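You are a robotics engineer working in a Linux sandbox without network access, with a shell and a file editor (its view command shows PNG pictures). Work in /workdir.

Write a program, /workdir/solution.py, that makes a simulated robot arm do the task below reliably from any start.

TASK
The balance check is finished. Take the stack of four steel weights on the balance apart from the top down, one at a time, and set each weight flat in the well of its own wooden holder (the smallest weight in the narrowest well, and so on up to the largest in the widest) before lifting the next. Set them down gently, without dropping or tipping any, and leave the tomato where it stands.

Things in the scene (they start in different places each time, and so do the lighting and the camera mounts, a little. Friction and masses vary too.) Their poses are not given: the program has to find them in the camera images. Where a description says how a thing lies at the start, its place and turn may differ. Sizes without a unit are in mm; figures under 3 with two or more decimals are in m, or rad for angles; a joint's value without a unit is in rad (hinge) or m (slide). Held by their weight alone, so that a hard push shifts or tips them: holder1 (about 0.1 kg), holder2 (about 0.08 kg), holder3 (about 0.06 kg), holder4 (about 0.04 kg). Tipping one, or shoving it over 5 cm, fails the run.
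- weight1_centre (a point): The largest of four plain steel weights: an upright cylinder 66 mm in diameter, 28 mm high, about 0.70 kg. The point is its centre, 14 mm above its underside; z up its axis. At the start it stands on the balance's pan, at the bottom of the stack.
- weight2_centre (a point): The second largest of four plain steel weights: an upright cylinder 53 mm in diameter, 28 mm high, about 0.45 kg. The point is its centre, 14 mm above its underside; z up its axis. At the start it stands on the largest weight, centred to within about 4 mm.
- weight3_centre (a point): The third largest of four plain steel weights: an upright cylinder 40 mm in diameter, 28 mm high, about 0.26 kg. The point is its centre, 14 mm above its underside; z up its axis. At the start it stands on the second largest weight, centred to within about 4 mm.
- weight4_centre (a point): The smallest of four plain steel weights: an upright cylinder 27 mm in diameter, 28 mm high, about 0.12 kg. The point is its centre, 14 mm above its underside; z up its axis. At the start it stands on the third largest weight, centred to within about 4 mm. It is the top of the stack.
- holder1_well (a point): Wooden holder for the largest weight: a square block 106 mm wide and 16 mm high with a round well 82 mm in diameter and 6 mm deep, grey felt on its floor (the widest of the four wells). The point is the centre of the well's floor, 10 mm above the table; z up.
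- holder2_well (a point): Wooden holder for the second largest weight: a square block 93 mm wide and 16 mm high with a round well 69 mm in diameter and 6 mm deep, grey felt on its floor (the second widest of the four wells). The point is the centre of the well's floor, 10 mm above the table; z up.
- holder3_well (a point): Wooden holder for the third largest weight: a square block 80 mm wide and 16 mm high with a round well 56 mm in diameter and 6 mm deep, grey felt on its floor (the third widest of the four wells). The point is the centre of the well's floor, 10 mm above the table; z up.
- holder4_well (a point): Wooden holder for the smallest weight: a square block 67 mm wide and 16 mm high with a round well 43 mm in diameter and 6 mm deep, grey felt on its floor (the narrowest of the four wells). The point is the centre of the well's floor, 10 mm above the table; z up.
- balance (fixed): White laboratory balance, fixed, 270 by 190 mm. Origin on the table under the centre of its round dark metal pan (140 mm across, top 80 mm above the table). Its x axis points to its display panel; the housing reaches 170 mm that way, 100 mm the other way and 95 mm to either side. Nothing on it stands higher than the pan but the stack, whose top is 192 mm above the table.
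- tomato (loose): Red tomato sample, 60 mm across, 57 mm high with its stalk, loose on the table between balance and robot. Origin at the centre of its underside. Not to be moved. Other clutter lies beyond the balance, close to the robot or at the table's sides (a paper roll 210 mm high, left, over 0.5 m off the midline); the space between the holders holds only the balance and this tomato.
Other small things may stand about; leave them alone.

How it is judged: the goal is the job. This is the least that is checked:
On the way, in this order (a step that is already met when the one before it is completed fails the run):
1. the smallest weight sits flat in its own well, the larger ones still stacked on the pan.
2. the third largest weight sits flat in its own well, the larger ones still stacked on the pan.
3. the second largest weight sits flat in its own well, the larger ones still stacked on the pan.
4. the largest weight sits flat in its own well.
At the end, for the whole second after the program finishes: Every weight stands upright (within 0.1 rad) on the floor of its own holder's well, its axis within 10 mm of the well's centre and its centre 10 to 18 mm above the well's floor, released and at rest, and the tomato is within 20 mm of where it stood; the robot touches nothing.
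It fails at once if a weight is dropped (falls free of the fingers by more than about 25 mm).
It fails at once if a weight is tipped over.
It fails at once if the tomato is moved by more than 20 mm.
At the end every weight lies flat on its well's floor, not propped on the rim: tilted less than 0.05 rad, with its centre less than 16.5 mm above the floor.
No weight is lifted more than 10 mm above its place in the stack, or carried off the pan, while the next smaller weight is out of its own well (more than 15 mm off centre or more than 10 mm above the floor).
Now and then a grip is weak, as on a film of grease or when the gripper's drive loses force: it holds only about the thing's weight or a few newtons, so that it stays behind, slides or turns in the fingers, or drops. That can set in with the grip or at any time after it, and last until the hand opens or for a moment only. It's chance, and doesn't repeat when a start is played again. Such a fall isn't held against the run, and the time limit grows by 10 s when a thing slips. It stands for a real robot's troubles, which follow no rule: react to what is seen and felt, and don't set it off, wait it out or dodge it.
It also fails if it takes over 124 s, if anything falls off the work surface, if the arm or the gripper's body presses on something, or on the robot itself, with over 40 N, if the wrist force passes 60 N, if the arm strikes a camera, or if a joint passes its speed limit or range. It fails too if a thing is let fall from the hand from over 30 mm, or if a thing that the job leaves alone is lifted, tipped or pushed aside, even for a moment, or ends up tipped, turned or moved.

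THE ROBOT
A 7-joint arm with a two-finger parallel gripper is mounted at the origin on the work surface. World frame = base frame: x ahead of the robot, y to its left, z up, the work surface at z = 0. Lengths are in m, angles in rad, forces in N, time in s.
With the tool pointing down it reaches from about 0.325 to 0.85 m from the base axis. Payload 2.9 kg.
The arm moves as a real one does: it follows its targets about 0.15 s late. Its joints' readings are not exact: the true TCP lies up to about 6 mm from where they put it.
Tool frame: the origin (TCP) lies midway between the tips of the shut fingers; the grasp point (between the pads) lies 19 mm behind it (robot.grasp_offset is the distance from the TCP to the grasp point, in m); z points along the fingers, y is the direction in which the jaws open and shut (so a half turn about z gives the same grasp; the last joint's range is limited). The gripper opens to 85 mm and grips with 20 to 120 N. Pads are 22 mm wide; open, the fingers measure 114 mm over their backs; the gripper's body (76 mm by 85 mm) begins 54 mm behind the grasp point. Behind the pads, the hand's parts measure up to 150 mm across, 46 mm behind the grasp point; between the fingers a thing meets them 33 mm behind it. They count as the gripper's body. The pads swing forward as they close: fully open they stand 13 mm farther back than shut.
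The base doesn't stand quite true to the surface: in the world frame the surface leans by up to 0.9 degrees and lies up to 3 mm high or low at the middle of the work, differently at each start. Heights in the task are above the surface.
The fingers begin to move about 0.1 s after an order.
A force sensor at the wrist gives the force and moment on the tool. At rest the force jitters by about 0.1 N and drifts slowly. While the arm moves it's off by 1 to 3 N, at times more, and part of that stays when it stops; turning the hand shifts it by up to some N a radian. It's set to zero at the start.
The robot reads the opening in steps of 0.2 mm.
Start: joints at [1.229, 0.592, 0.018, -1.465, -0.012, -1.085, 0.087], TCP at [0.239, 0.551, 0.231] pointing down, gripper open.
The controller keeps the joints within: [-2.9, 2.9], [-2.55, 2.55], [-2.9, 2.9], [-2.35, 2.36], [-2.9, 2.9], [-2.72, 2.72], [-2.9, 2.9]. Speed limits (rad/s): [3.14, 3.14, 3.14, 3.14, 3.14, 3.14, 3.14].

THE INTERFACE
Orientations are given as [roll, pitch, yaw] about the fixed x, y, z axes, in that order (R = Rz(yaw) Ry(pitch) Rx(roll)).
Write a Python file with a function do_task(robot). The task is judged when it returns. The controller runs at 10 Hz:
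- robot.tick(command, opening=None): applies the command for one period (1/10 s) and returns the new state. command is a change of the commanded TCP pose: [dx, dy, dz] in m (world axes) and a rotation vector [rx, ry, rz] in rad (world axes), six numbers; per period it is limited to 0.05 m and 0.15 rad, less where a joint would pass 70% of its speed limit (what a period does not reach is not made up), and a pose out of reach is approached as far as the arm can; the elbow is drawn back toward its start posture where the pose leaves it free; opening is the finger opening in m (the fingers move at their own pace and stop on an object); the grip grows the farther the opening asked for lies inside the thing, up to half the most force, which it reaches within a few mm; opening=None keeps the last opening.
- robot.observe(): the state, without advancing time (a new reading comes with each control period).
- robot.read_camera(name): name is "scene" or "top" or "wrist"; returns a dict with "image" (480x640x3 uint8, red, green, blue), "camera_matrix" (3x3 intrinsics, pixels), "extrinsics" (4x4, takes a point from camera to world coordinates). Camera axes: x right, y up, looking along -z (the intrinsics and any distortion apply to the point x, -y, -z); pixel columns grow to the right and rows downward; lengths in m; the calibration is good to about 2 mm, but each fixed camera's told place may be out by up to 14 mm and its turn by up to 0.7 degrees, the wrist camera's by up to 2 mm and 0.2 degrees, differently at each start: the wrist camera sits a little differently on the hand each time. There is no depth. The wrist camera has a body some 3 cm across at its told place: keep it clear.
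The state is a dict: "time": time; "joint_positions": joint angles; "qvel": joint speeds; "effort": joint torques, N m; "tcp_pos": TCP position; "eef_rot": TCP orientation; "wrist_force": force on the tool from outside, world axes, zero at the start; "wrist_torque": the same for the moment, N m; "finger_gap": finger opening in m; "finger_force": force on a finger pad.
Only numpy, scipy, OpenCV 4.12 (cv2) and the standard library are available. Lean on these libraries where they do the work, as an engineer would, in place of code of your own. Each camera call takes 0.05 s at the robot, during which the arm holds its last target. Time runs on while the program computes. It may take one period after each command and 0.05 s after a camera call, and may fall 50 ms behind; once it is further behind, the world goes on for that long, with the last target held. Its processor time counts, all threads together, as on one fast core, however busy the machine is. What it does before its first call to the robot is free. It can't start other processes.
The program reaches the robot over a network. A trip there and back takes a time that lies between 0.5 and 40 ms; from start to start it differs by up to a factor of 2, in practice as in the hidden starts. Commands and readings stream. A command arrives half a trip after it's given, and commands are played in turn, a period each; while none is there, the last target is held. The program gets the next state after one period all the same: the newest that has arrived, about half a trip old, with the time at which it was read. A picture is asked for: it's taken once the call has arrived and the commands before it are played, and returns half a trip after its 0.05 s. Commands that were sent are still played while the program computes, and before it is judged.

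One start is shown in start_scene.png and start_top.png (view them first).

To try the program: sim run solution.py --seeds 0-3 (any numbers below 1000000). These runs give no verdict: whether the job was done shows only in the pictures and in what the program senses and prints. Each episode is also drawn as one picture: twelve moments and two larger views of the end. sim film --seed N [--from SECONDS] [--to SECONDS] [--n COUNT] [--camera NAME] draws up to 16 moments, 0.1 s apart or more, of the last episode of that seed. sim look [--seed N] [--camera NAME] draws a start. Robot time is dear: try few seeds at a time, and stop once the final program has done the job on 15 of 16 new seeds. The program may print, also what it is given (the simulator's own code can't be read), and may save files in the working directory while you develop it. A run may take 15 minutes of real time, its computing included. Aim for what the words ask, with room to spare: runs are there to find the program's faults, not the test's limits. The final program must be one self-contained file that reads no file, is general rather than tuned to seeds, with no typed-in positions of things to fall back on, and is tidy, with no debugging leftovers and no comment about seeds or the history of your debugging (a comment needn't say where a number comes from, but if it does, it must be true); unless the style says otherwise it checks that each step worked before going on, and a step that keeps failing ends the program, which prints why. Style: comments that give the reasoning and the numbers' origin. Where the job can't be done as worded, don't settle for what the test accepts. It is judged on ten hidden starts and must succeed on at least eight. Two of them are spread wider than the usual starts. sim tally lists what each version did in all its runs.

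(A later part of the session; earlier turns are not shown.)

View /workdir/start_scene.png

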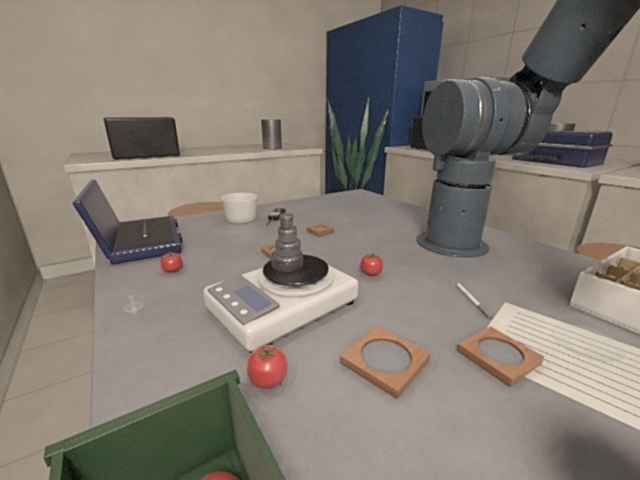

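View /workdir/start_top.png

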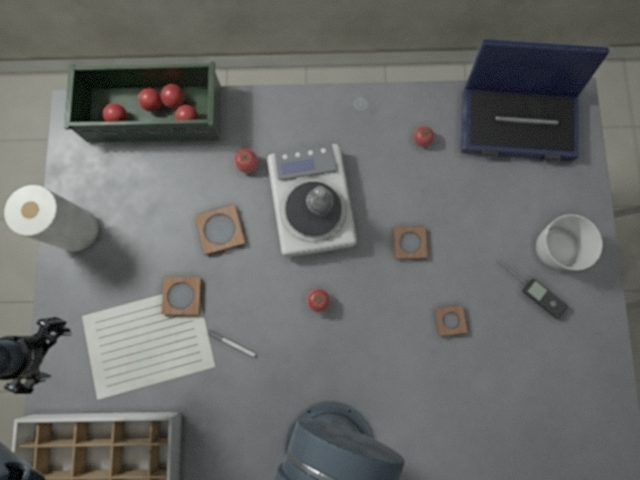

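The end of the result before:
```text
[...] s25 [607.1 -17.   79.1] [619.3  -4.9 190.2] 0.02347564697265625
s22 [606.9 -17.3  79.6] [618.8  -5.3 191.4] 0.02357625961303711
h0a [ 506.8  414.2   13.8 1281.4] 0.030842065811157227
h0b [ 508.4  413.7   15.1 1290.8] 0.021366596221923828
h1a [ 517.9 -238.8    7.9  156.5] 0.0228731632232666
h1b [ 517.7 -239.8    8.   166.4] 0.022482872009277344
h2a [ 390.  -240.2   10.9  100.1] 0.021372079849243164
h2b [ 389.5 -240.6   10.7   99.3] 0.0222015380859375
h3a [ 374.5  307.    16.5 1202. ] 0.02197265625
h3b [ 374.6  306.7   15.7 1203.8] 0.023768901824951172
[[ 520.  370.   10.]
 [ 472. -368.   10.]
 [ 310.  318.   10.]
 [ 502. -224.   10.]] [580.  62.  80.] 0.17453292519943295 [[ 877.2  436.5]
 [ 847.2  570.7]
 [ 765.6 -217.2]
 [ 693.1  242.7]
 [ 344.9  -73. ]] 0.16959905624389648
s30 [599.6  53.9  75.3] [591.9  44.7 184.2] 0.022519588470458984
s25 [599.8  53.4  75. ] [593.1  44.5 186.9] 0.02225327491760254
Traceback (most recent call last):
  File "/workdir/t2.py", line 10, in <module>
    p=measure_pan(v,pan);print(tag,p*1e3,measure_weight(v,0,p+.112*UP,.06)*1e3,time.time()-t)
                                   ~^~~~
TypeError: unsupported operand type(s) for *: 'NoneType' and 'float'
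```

```bash
cd /workdir; python3 - <<'E'
s=open('solution.py').read()
a=s.index('def spot_balance');b=s.index('    outline, normals = square_outline(20, 0.9)')
s=s[:a]+'''def spot_pan(grey, grid, step):
    """The place in a plan with a dark-to-white step all around the pan's circle."""
    grey = cv2.GaussianBlur(grey, (0, 0), 1.5)

    def shifted(offset):
        return np.roll(grey, -np.rint(offset / step).astype(int), (0, 1))

    # tanh caps each direction's vote, so that a few strong edges cannot outvote a circle.
    votes = [np.tanh((shifted(d * (PAN_RADIUS + 0.007)) - shifted(d * (PAN_RADIUS - 0.007))) / 50)
             for d in directions(32)]
    return grid[peak(sum(votes))]


def spot_balance(top):
    """Rough pan centre, and the turn at which the housing's white outline fits best."""
    pan = spot_pan(*table_plan(top, top.grey, PAN_HEIGHT, 0.002), 0.002)
'''+s[b:]
s=s.replace('''    normals, pan = directions(120), guess
    for reach in (0.025, 0.006, 0.002):''','''    pan = spot_pan(*view.plan(view.grey, guess, 0.13, 0.002), 0.002)
    normals = directions(120)
    for reach in (0.008, 0.002):''')
open('solution.py','w').write(s)
E
python3 t2.py | grep ^s
cat > go.sh <<'E'
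(cat solution.py; echo "VERB=${2:-0}"; cat hook.py $3) > dev.py; sim run dev.py --seeds $1
E
sh go.sh 0-1 1
```

```text
s30 [606.8 -16.5  78.9] [618.8  -4.4 190.7] 0.022240638732910156
s25 [607.1 -17.   79.1] [619.2  -4.9 190.2] 0.019110441207885742
s22 [606.9 -17.3  79.7] [618.7  -5.3 191.3] 0.019861221313476562
s30 [599.6  53.9  75.3] [591.9  44.7 184.2] 0.020481109619140625
s25 [599.8  53.4  75. ] [593.1  44.5 186.8] 0.020753860473632812
s22 [599.8  53.1  75.8] [591.8  43.9 184.9] 0.022641658782958984
seed 0: stopped at 41.07 s: the force at the wrist passed 60 N (41.07 s, 0.23 s of it while the program computed)
  peaks (forces smoothed over 0.04 s; joint_speed as a share of its limit): {'wrist_N': 61.94, 'joint_speed': 0.44}
  printed:
      5.7 measure_holder 1 0 [ 510.9  416.4   18.1 1286.6]
      8.2 measure_holder 2 3 [ 375.5  306.4   16.9 1203. ]
      11.0 measure_holder 3 2 [ 390.5 -240.5   11.3   99.1]
      12.5 measure_holder 4 1 [ 519.6 -240.1   12.3  154.7]
      15.1 measure_pan 5  [609.1 -14.9  79.3]
      15.1 measure_weight 5 0 [621.  -2. 191.]
      19.8 measure_weight 6 0 [620.4  -1.6 211.7]
      28.6 measure_holder 7 0 [ 488.1  409.5   14.4 1469.7]
      28.6 measure_weight 7 0 [493.  414.4  44.9]
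    0 off [4.9 4.9 2.5] 28.575
      32.9 measure_weight 8 0 [493.7 402.4  67.6]
      39.1 measure_holder 9 0 [ 488.5  410.1   18.9 1471.9]
      39.1 measure_weight 9 0 [513.1 417.5  44.6]
    0 off [24.7  7.4 -2.3] 39.0
    rec 77382
seed 1: ran (68.75 s, 0.29 s of it while the program computed)
  peaks (forces smoothed over 0.04 s; joint_speed as a share of its limit): {'wrist_N': 30.53, 'joint_speed': 0.3}
  printed:
      4.0 measure_holder 1 0 [528.  360.6   8.7 106.6]
      5.9 measure_holder 2 2 [317.9 305.8  13.9 374.5]
      8.6 measure_holder 3 3 [ 516.9 -240.8   10.8  203.8]
      10.2 measure_holder 4 1 [ 489.3 -385.8    7.9 1303.2]
      12.7 measure_pan 5  [599.7  53.2  75.3]
      12.7 measure_weight 5 0 [592.6  44.1 185.8]
      16.9 measure_weight 6 0 [590.5  46.1 203.9]
      24.1 measure_holder 7 0 [528.  360.3   9.  105. ]
      24.1 measure_weight 7 0 [528.6 362.2  30.4]
    0 off [ 0.6  1.9 -6.6] 24.0667
      26.4 measure_pan 8  [599.9  53.   75.8]
      26.4 measure_weight 8 1 [593.8  44.3 159.5]
      30.4 measure_weight 9 1 [596.9  44.5 182.3]
      38.4 measure_holder 10 1 [ 488.2 -386.    12.9 1305.5]
      38.4 measure_weight 10 1 [ 486.6 -384.5   36.1]
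    1 off [-1.6  1.5 -4.8] 38.35
      41.0 measure_pan 11  [599.9  52.8  76. ]
      41.0 measure_weight 11 2 [592.9  45.1 130.6]
      45.1 measure_weight 12 2 [593.5  47.3 151.9]
      53.4 measure_holder 13 2 [317.9 305.5  13.8 375.6]
      53.4 measure_weight 13 2 [318.4 306.1  37.9]
    2 off [ 0.4  0.5 -3.9] 53.3417
      55.6 measure_pan 14  [600.   52.6  76.1]
      55.6 measure_weight 14 3 [594.6  48.1 105.7]
      59.6 measure_weight 15 3 [594.3  49.6 123.8]
      67.4 measure_holder 16 3 [ 516.8 -241.1   12.6  207.3]
      67.4 measure_weight 16 3 [ 518.  -240.5   36.8]
    3 off [ 1.3  0.5 -3.9] 67.325
    All four weights are in their wells.
    rec 5489
seed 0 drawn, picture: /workdir/pics/film_6_0.png
seed 1 drawn, picture: /workdir/pics/film_6_1.png
2 run
```

View /workdir/pics/film_6_0.png

```bash
cd /workdir; cat > lg.py <<'E'
import pickle,sys,numpy as np
np.set_printoptions(precision=1,suppress=True,linewidth=170,floatmode='fixed')
L,S,C=pickle.load(open(f'd/r_{sys.argv[1]}.pkl','rb'))
cmd=np.array([.239,.5507,.231])+np.cumsum([l[0][:3] for l in L],0)
R=list(map(float,sys.argv[2:]))
for c,(_,o,s) in zip(cmd,L):
    if any(a<=s['time']<=b for a,b in zip(R[::2],R[1::2])): print('%.1f'%s['time'],s['tcp_pos']*1e3,(s['tcp_pos']-c)*1e3,s['wrist_force'],'%.0f %.1f %.0f'%((o or 0)*1e3,s['finger_gap']*1e3,s['finger_force']))
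E
cat > sh.py <<'E'
import pickle,sys,numpy as np,cv2
L,S,C=pickle.load(open(f'd/r_{sys.argv[1]}.pkl','rb'))
im=[cv2.putText(S[int(i)][2]['image'][...,::-1].copy(),'%s %.1f'%(i,S[int(i)][1]['time']),(5,25),0,.8,(0,255,255),2) for i in sys.argv[2:]]
while len(im)%3: im.append(im[0]*0)
cv2.imwrite('m.png',np.vstack([np.hstack(im[i:i+3]) for i in range(0,len(im),3)]))
E
python3 lg.py 77382 15 27.5 39.5 42; python3 sh.py 77382 1 5 6 7 8 9
```

View /workdir/m.png

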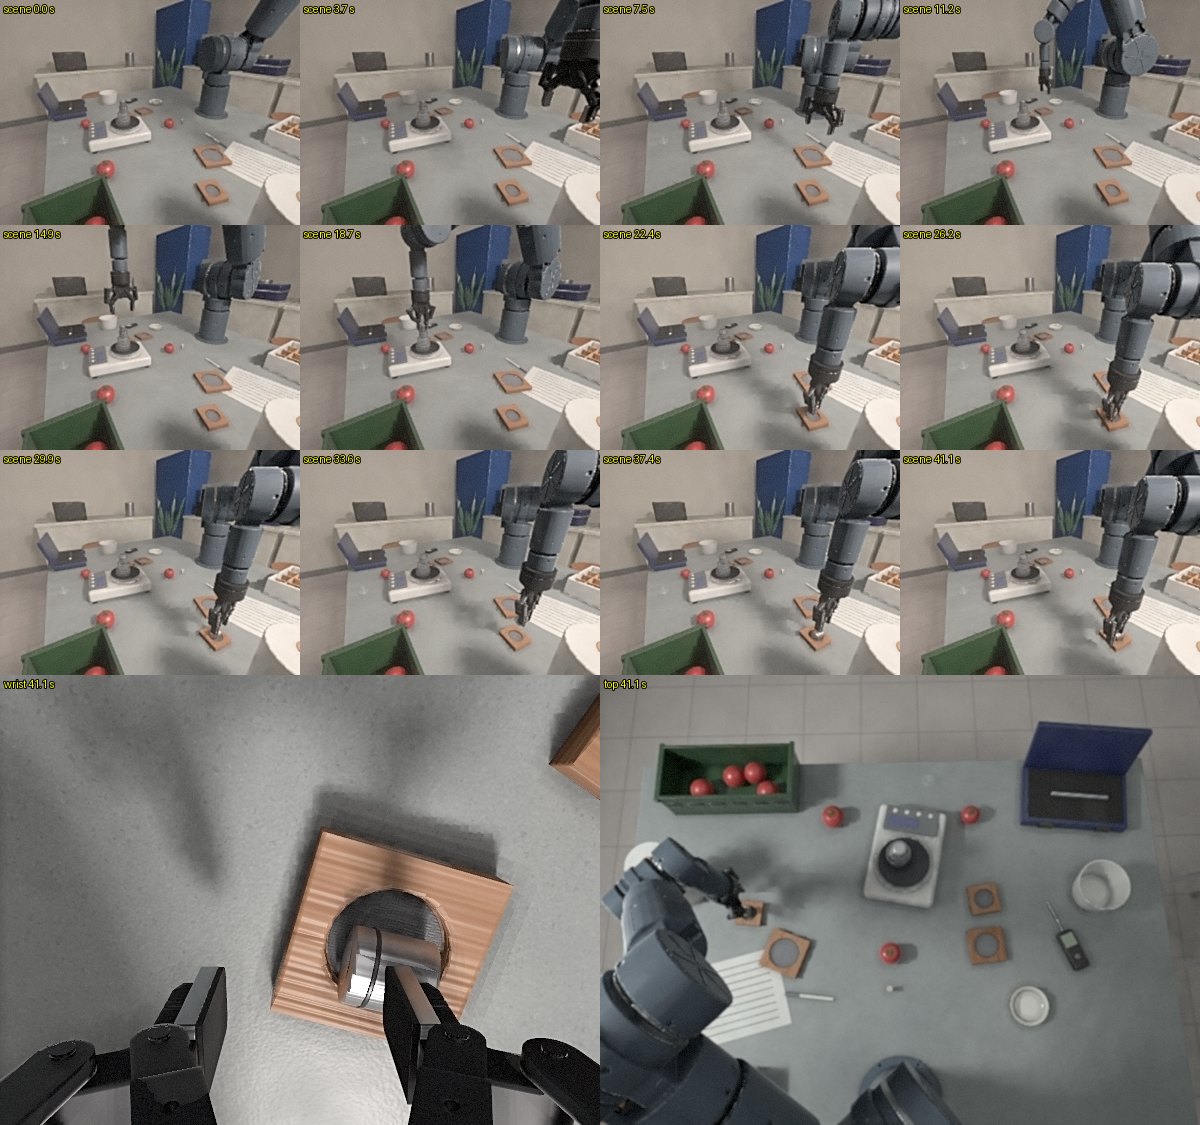

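```text
15.0 [612.9  -4.3 238.6] [-2.1  0.4 -2.3] [-0.3 -2.1 -0.2] 85 84.9 0
15.2 [612.7  -4.8 241.2] [-2.5 -0.2  1.8] [-0.5 -2.2  0.1] 49 84.9 0
15.3 [614.2  -4.9 240.8] [-1.7 -0.5  5.9] [-0.2 -2.1  0.0] 49 75.2 0
15.4 [614.9  -4.5 238.2] [-2.4 -0.7 12.3] [ 0.1 -2.5  0.6] 49 61.0 0
15.5 [617.1  -4.1 235.1] [-1.9 -0.7 19.8] [-0.0 -2.3  0.3] 49 49.3 0
15.6 [619.7  -3.7 228.3] [-0.8 -0.9 22.0] [ 1.1 -2.5  1.1] 49 49.0 0
15.7 [619.8  -3.0 215.2] [-1.3 -0.4 13.4] [ 1.0 -2.1  0.7] 49 49.0 0
15.8 [619.6  -2.6 204.8] [-1.8 -0.1  4.5] [ 0.1 -2.1 -0.5] 49 49.0 0
15.9 [620.1  -2.7 200.7] [-1.3 -0.2  0.5] [ 0.4 -1.5 -0.8] 49 49.0 0
16.0 [620.8  -2.9 200.2] [-0.6 -0.4 -0.0] [ 0.2 -1.9  0.6] 49 49.0 0
16.1 [620.4  -2.8 198.7] [-1.0 -0.3 -1.5] [ 0.1 -2.1 -0.2] 49 49.0 0
16.2 [620.2  -2.8 197.8] [-1.2 -0.3 -2.5] [ 0.2 -2.4 -0.1] 49 49.0 0
16.3 [619.8  -2.8 196.7] [-1.5 -0.3 -3.6] [ 0.1 -2.5  0.1] 49 49.0 0
16.4 [619.6  -2.8 196.4] [-1.8 -0.2 -3.9] [-0.4 -2.3 -0.1] 49 49.0 0
16.5 [620.3  -2.8 198.3] [-1.1 -0.3 -2.0] [ 0.3 -1.7  0.2] 49 49.0 0
16.6 [620.8  -2.8 199.9] [-0.6 -0.3  0.4] [ 0.3 -2.0 -0.2] 49 49.0 0
16.7 [621.0  -2.7 200.1] [-0.4 -0.2  2.9] [ 0.2 -1.7  0.2] 49 49.0 0
16.8 [621.1  -2.7 198.8] [-0.3 -0.1  6.1] [ 0.1 -1.7  0.1] 49 49.0 0
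16.9 [621.5  -2.6 196.9] [ 0.1 -0.1 10.2] [ 0.6 -2.2  0.0] 49 49.0 0
17.0 [622.3  -2.6 194.5] [ 0.9 -0.0 13.9] [ 0.4 -2.5  0.2] 49 49.0 0
17.1 [623.0  -2.6 190.5] [ 1.6 -0.1 14.3] [ 0.4 -1.7  2.0] 49 49.0 0
17.2 [621.8  -2.5 182.4] [0.4 0.0 8.6] [ 0.4 -2.4 -0.8] 49 49.0 0
17.3 [620.8  -2.5 176.3] [-0.6 -0.0  3.2] [-0.6 -2.1 -0.7] 49 49.0 0
17.4 [620.7  -2.7 173.8] [-0.7 -0.1  0.8] [ 0.3 -2.1 -0.7] 49 49.0 0
17.5 [621.0  -2.8 173.5] [-0.4 -0.2  0.4] [ 0.2 -2.4 -0.0] 49 49.0 0
17.6 [620.8  -2.7 172.7] [-0.6 -0.2 -0.4] [-0.0 -1.6 -0.2] 49 49.0 0
17.7 [620.6  -2.7 172.2] [-0.8 -0.2 -0.8] [-0.4 -2.3 -0.2] 49 49.0 0
17.8 [620.4  -2.7 171.7] [-1.0 -0.2 -1.4] [ 0.0 -2.0 -0.1] 49 49.0 0
17.9 [620.2  -2.8 171.2] [-1.2 -0.2 -1.9] [ 0.1 -1.8 -0.2] 49 49.0 0
18.0 [620.0  -2.8 170.7] [-1.3 -0.2 -2.4] [ 0.0 -2.0  0.2] 49 49.0 0
18.1 [619.9  -2.8 170.2] [-1.5 -0.2 -2.9] [ 0.2 -1.9 -0.0] 19 49.0 0
18.2 [619.7  -2.7 170.0] [-1.6 -0.2 -3.1] [-0.2 -2.1 -0.7] 19 38.3 0
18.3 [620.3  -2.8 171.5] [-1.1 -0.2 -1.5] [ 0.6 -2.4 -0.5] 19 25.1 60
18.4 [620.5  -2.7 172.6] [-0.8 -0.1 -0.5] [ 0.1 -2.2 -0.8] 19 25.1 59
18.5 [620.6  -2.7 173.2] [-0.7 -0.1 -0.7] [ 0.1 -1.9 -0.9] 19 25.1 59
18.6 [620.8  -2.7 173.5] [-0.6 -0.1 -2.5] [-0.1 -2.0 -1.2] 19 25.1 59
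18.7 [621.5  -2.6 174.8] [ 0.1 -0.1 -5.7] [ 0.2 -1.8 -1.2] 19 25.1 59
18.8 [622.6  -2.6 177.3] [ 1.2 -0.0 -8.3] [ 0.6 -1.1 -1.0] 19 25.1 59
18.9 [620.1  -2.8 181.2] [-1.3 -0.2 -8.9] [ 0.4 -2.1 -1.2] 19 25.1 59
19.0 [618.2  -2.9 185.8] [-3.2 -0.4 -6.5] [-0.5 -2.7 -2.1] 19 25.1 59
19.1 [620.4  -2.8 190.9] [-1.0 -0.3 -2.2] [ 0.1 -2.5 -0.5] 19 25.1 59
19.2 [620.8  -2.7 192.8] [-0.6 -0.2 -0.3] [-0.1 -2.0 -0.9] 19 25.1 59
19.3 [620.6  -2.7 192.9] [-0.8 -0.2 -0.2] [ 0.0 -2.0 -1.3] 19 25.1 59
19.4 [620.6  -2.7 192.8] [-0.8 -0.2 -0.3] [-0.0 -2.0 -1.2] 19 25.1 59
19.5 [620.7  -2.7 192.7] [-0.7 -0.2 -0.4] [ 0.2 -2.2 -1.2] 19 25.1 59
19.6 [620.8  -2.7 192.6] [-0.5 -0.1 -0.5] [ 0.3 -1.8 -1.5] 19 25.1 59
19.7 [621.3  -2.6 193.4] [-0.1 -0.1  0.3] [-0.0 -2.1 -0.9] 19 25.1 59
19.9 [621.7  -2.6 194.2] [ 1.0 -2.7  1.1] [-0.1 -2.3 -1.2] 19 25.1 59
20.0 [621.8  -2.3 194.4] [  3.2 -10.1   1.3] [ 0.1 -2.3 -1.4] 19 25.1 59
20.1 [621.9  -1.2 195.5] [  7.4 -24.6   2.4] [ 1.3 -3.9 -1.4] 19 25.1 59
20.2 [616.9  11.5 195.0] [  7.7 -32.7   2.4] [ 0.5 -3.9 -0.2] 19 25.1 59
20.3 [610.2  31.7 193.9] [  7.1 -35.6   2.8] [ 0.7 -3.8 -1.4] 19 25.1 59
20.4 [605.4  55.2 193.3] [  8.3 -35.1   5.4] [ 1.2 -2.3 -1.0] 19 25.1 59
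20.5 [599.8  78.9 191.5] [  8.6 -34.2   8.2] [-0.8 -2.1 -0.6] 19 25.1 59
20.6 [593.8 102.3 187.8] [  8.7 -33.5  10.0] [ 0.7 -2.4 -1.2] 19 25.1 59
20.7 [588.2 125.4 184.6] [  9.0 -33.2  12.5] [ 1.1 -2.0 -2.3] 19 25.1 59
20.8 [583.1 148.4 182.1] [  9.8 -32.8  15.8] [-1.1 -3.3 -1.2] 19 25.1 59
20.9 [578.2 171.3 179.3] [ 10.8 -32.6  18.7] [ 1.3 -2.9 -0.5] 19 25.1 59
21.0 [571.9 193.6 173.5] [ 10.5 -33.1  18.6] [ 1.4 -3.5 -2.2] 19 25.1 59
21.1 [565.4 215.3 167.4] [  9.9 -34.0  18.1] [ 1.7 -2.7 -1.3] 19 25.1 59
21.2 [557.2 236.0 160.4] [  7.7 -36.0  16.9] [ 0.8 -2.9 -0.8] 19 25.1 59
21.3 [548.2 256.0 152.9] [  4.6 -38.7  15.1] [-0.1 -2.0 -0.9] 19 25.1 59
21.4 [542.4 278.7 147.2] [  4.8 -38.7  15.1] [-0.7 -1.8 -0.9] 19 25.1 59
21.5 [536.9 301.5 141.7] [  5.2 -38.5  15.3] [-0.1 -2.6 -0.5] 19 25.1 59
21.6 [531.1 324.1 136.0] [  5.3 -38.7  15.3] [-0.7 -0.6 -1.3] 19 25.1 59
21.7 [525.7 347.0 130.2] [  5.4 -36.7  16.7] [-0.5 -1.7 -0.8] 19 25.1 59
21.8 [520.5 369.3 123.8] [  4.6 -31.1  20.9] [ 0.5 -0.4 -0.9] 19 25.1 59
21.9 [515.0 387.9 115.2] [  1.6 -22.3  28.5] [-0.5 -2.6 -0.1] 19 25.1 59
22.0 [513.6 403.5 101.3] [  1.3 -10.7  32.7] [-0.2 -1.1  0.7] 19 25.1 59
22.1 [511.6 410.6  80.9] [-0.5 -4.4 27.8] [ 0.3 -2.3 -0.2] 19 25.1 59
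22.2 [510.6 412.4  61.2] [-1.5 -2.5 16.2] [ 0.0 -1.7 -2.6] 19 25.1 59
22.3 [511.3 413.1  48.6] [-0.8 -1.9  6.3] [-0.1 -2.1 -1.8] 19 25.1 59
22.4 [512.3 414.1  44.0] [ 0.2 -0.9  1.6] [ 0.4 -1.4 -1.6] 19 25.1 59
22.5 [513.3 415.3  44.1] [1.2 0.3 1.7] [ 0.4 -2.1 -1.0] 19 25.1 59
22.6 [513.4 415.6  43.9] [1.3 0.6 1.5] [-0.2 -1.9 -1.0] 19 25.1 59
22.7 [513.5 416.2  44.0] [1.4 1.2 1.6] [ 0.2 -2.5 -1.1] 19 25.1 59
22.8 [513.4 416.3  43.8] [1.3 1.3 1.4] [ 0.1 -2.3 -1.6] 19 25.1 59
22.9 [513.1 416.3  43.7] [1.0 1.3 1.4] [ 0.5 -1.3 -0.9] 19 25.1 59
23.0 [511.8 415.4  42.8] [-0.3  0.5  0.4] [-0.3 -2.0 -1.5] 19 25.1 59
23.1 [511.6 415.5  42.8] [-0.5  0.5  0.8] [ 0.3 -2.3 -0.7] 19 25.1 59
23.2 [511.3 415.4  42.5] [-0.8  0.4  1.7] [-0.1 -2.0 -1.1] 19 25.1 59
23.3 [511.3 415.6  42.4] [-0.7  0.6  3.8] [-0.1 -2.1 -1.2] 19 25.1 59
23.4 [512.2 416.5  42.0] [0.1 1.5 6.0] [ 0.4 -1.8 -0.7] 19 25.1 59
23.5 [511.7 416.2  39.0] [-0.4  1.2  5.2] [ 0.2 -2.6 -1.2] 19 25.1 59
23.6 [510.9 415.8  35.5] [-1.2  0.8  2.8] [ 0.7 -1.9 -1.1] 19 25.1 59
23.7 [510.5 415.6  33.2] [-1.5  0.6  0.9] [-0.7 -2.2 -1.1] 19 25.1 59
23.8 [510.6 415.7  32.6] [-1.5  0.8  0.2] [ 0.2 -1.9 -0.9] 19 25.1 59
23.9 [510.8 415.9  32.6] [-1.3  1.0  0.3] [ 0.2 -2.0 -0.3] 19 25.1 59
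24.0 [510.6 416.0  32.5] [-1.5  1.0  0.1] [ 0.1 -2.3 -1.2] 19 25.1 59
24.1 [510.5 416.1  32.5] [-1.5  1.1  0.1] [ 0.3 -1.8 -1.5] 19 25.1 59
24.2 [510.5 416.1  32.4] [-1.6  1.1  0.0] [ 0.1 -1.9 -1.2] 19 25.1 59
24.3 [510.7 415.8  32.3] [-1.4  0.8 -0.0] [ 0.3 -2.0 -0.9] 19 25.1 59
24.4 [511.4 414.9  32.3] [-0.7 -0.1 -0.0] [ 0.1 -2.0 -1.1] 19 25.1 59
24.5 [511.5 414.6  32.3] [-0.6 -0.4  0.9] [-0.1 -2.1 -1.0] 19 25.1 59
24.6 [511.6 414.3  32.3] [-0.5 -0.7  1.9] [ 0.2 -2.1 -1.1] 19 25.1 59
24.7 [512.4 414.9  32.2] [ 0.3 -0.0  2.8] [ 0.5 -1.9 -0.8] 19 25.1 59
24.8 [512.1 415.7  31.3] [0.0 0.7 2.9] [-0.3 -1.9 -0.8] 19 25.1 59
24.9 [511.7 415.4  29.4] [-0.4  0.4  2.0] [ 0.0 -1.8 -1.1] 19 25.1 59
25.0 [511.7 415.3  28.1] [-0.4  0.3  1.8] [ 0.3 -2.2 -1.2] 19 25.1 59
25.1 [511.8 415.4  27.2] [-0.3  0.4  1.9] [ 0.4 -2.2 -1.1] 19 25.1 59
25.2 [511.3 414.8  26.1] [-0.8 -0.1  1.7] [-0.1 -2.6 -1.0] 19 25.1 59
25.3 [511.1 414.7  24.9] [-1.0 -0.3  1.6] [ 0.0 -2.2 -0.8] 19 25.1 59
25.4 [511.3 414.7  24.0] [-0.8 -0.3  1.7] [ 0.1 -2.1 -0.9] 19 25.1 59
25.5 [511.3 414.8  23.1] [-0.8 -0.2  1.7] [ 0.5 -1.8 -1.3] 19 25.1 59
25.6 [511.5 414.7  22.1] [-0.6 -0.3  1.8] [ 0.2 -1.9 -1.0] 19 25.1 59
25.7 [512.1 414.1  21.2] [ 0.0 -0.9  1.9] [ 0.0 -2.1 -0.7] 19 25.1 60
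25.8 [512.3 414.2  20.8] [ 0.3 -0.8  2.4] [-0.9 -2.3  5.8] 19 25.1 61
25.9 [512.7 414.3  20.7] [ 0.6 -0.7  0.9] [-2.9 -2.5 15.5] 19 25.1 62
26.0 [512.7 414.3  20.7] [ 0.6 -0.7  0.9] [-2.9 -2.7 14.8] 43 25.1 62
26.1 [512.3 414.4  19.8] [ 0.2 -0.6 -0.1] [ 1.7 -3.0  2.8] 43 32.7 55
26.2 [511.8 415.1  19.8] [-0.3  0.1 -0.1] [ 0.3 -2.1  1.5] 43 32.9 55
26.3 [511.8 415.1  19.8] [-0.3  0.1 -1.6] [-0.1 -2.2  1.8] 43 32.9 55
26.4 [511.8 415.1  19.8] [-0.3  0.1 -6.0] [ 0.3 -1.9  1.9] 43 32.9 55
26.5 [511.8 415.1  19.8] [ -0.3   0.1 -14.9] [ 0.1 -2.3  1.4] 43 32.9 55
26.6 [510.3 413.9  22.4] [ -1.8  -1.1 -22.7] [ 0.1 -2.6 -3.4] 43 32.9 54
26.7 [510.6 413.0  34.4] [ -1.5  -2.0 -19.6] [-0.7 -1.5  0.4] 43 38.1 0
26.8 [511.3 413.3  47.6] [ -0.8  -1.6 -10.8] [-0.5 -2.4 -0.0] 43 42.9 0
26.9 [511.0 413.9  56.2] [-1.1 -1.1 -3.7] [-0.4 -1.7  0.6] 43 42.9 0
27.0 [510.3 413.3  58.9] [-1.8 -1.7 -1.0] [-0.1 -2.1  0.4] 43 42.9 0
27.1 [510.1 413.3  58.9] [-2.0 -1.7 -1.0] [ 0.3 -1.8 -0.5] 43 42.9 0
27.2 [511.8 413.6  60.0] [-0.3 -1.4  0.1] [ 0.4 -2.1  0.4] 43 42.9 0
27.3 [511.5 414.1  59.8] [-0.6 -0.9 -0.0] [ 0.3 -2.0 -0.3] 43 42.9 0
27.4 [511.7 414.2  60.1] [-0.4 -0.8  0.2] [ 0.2 -1.9 -0.1] 43 42.9 0
27.5 [511.8 414.3  60.1] [-0.3 -0.7  0.2] [-0.1 -1.7 -0.1] 43 42.9 0
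39.6 [487.3 430.5 108.6] [-11.9   7.5  20.1] [-0.7 -1.4  0.1] 49 49.0 0
39.7 [493.0 425.8  95.1] [-11.0   4.8  18.2] [ 0.0 -2.0  0.2] 49 49.0 0
39.8 [499.0 422.2  82.3] [-9.3  2.9 15.7] [-0.2 -2.7 -0.3] 49 49.0 0
39.9 [504.2 419.8  71.1] [-7.3  1.8 12.3] [ 0.6 -2.7 -0.1] 49 49.0 0
40.0 [508.3 418.0  62.2] [-4.7  0.7  7.3] [-0.2 -2.0 -0.4] 49 49.0 0
40.1 [510.9 416.9  56.5] [-2.7 -0.2  2.9] [-0.2 -2.0 -0.8] 49 49.0 0
40.2 [512.3 416.8  54.3] [-1.3 -0.3  0.7] [ 0.4 -1.7  0.0] 49 49.0 0
40.3 [513.0 417.2  54.4] [-0.6  0.1  0.8] [-0.2 -1.9  0.2] 49 49.0 0
40.4 [513.1 417.4  54.4] [-0.5  0.2  0.8] [ 0.2 -1.9  0.2] 49 49.0 0
40.5 [513.2 417.4  54.4] [-0.4  0.3  1.6] [ 0.4 -1.7  0.0] 49 49.0 0
40.6 [513.4 417.6  54.3] [-0.2  0.5  3.8] [ 0.2 -2.1  0.0] 49 49.0 0
40.7 [513.9 418.0  53.3] [0.3 0.9 7.3] [ 0.4 -2.3  0.3] 49 49.0 0
40.8 [514.0 418.2  49.6] [0.4 1.1 9.6] [ 0.1 -2.1  0.1] 49 49.0 0
40.9 [514.3 418.5  44.2] [ 0.7  1.4 10.2] [ 0.0 -1.7  0.1] 49 49.0 0
41.0 [514.7 418.8  39.3] [1.1 1.6 9.9] [-7.5 -3.3 37.5] 49 49.0 19
```

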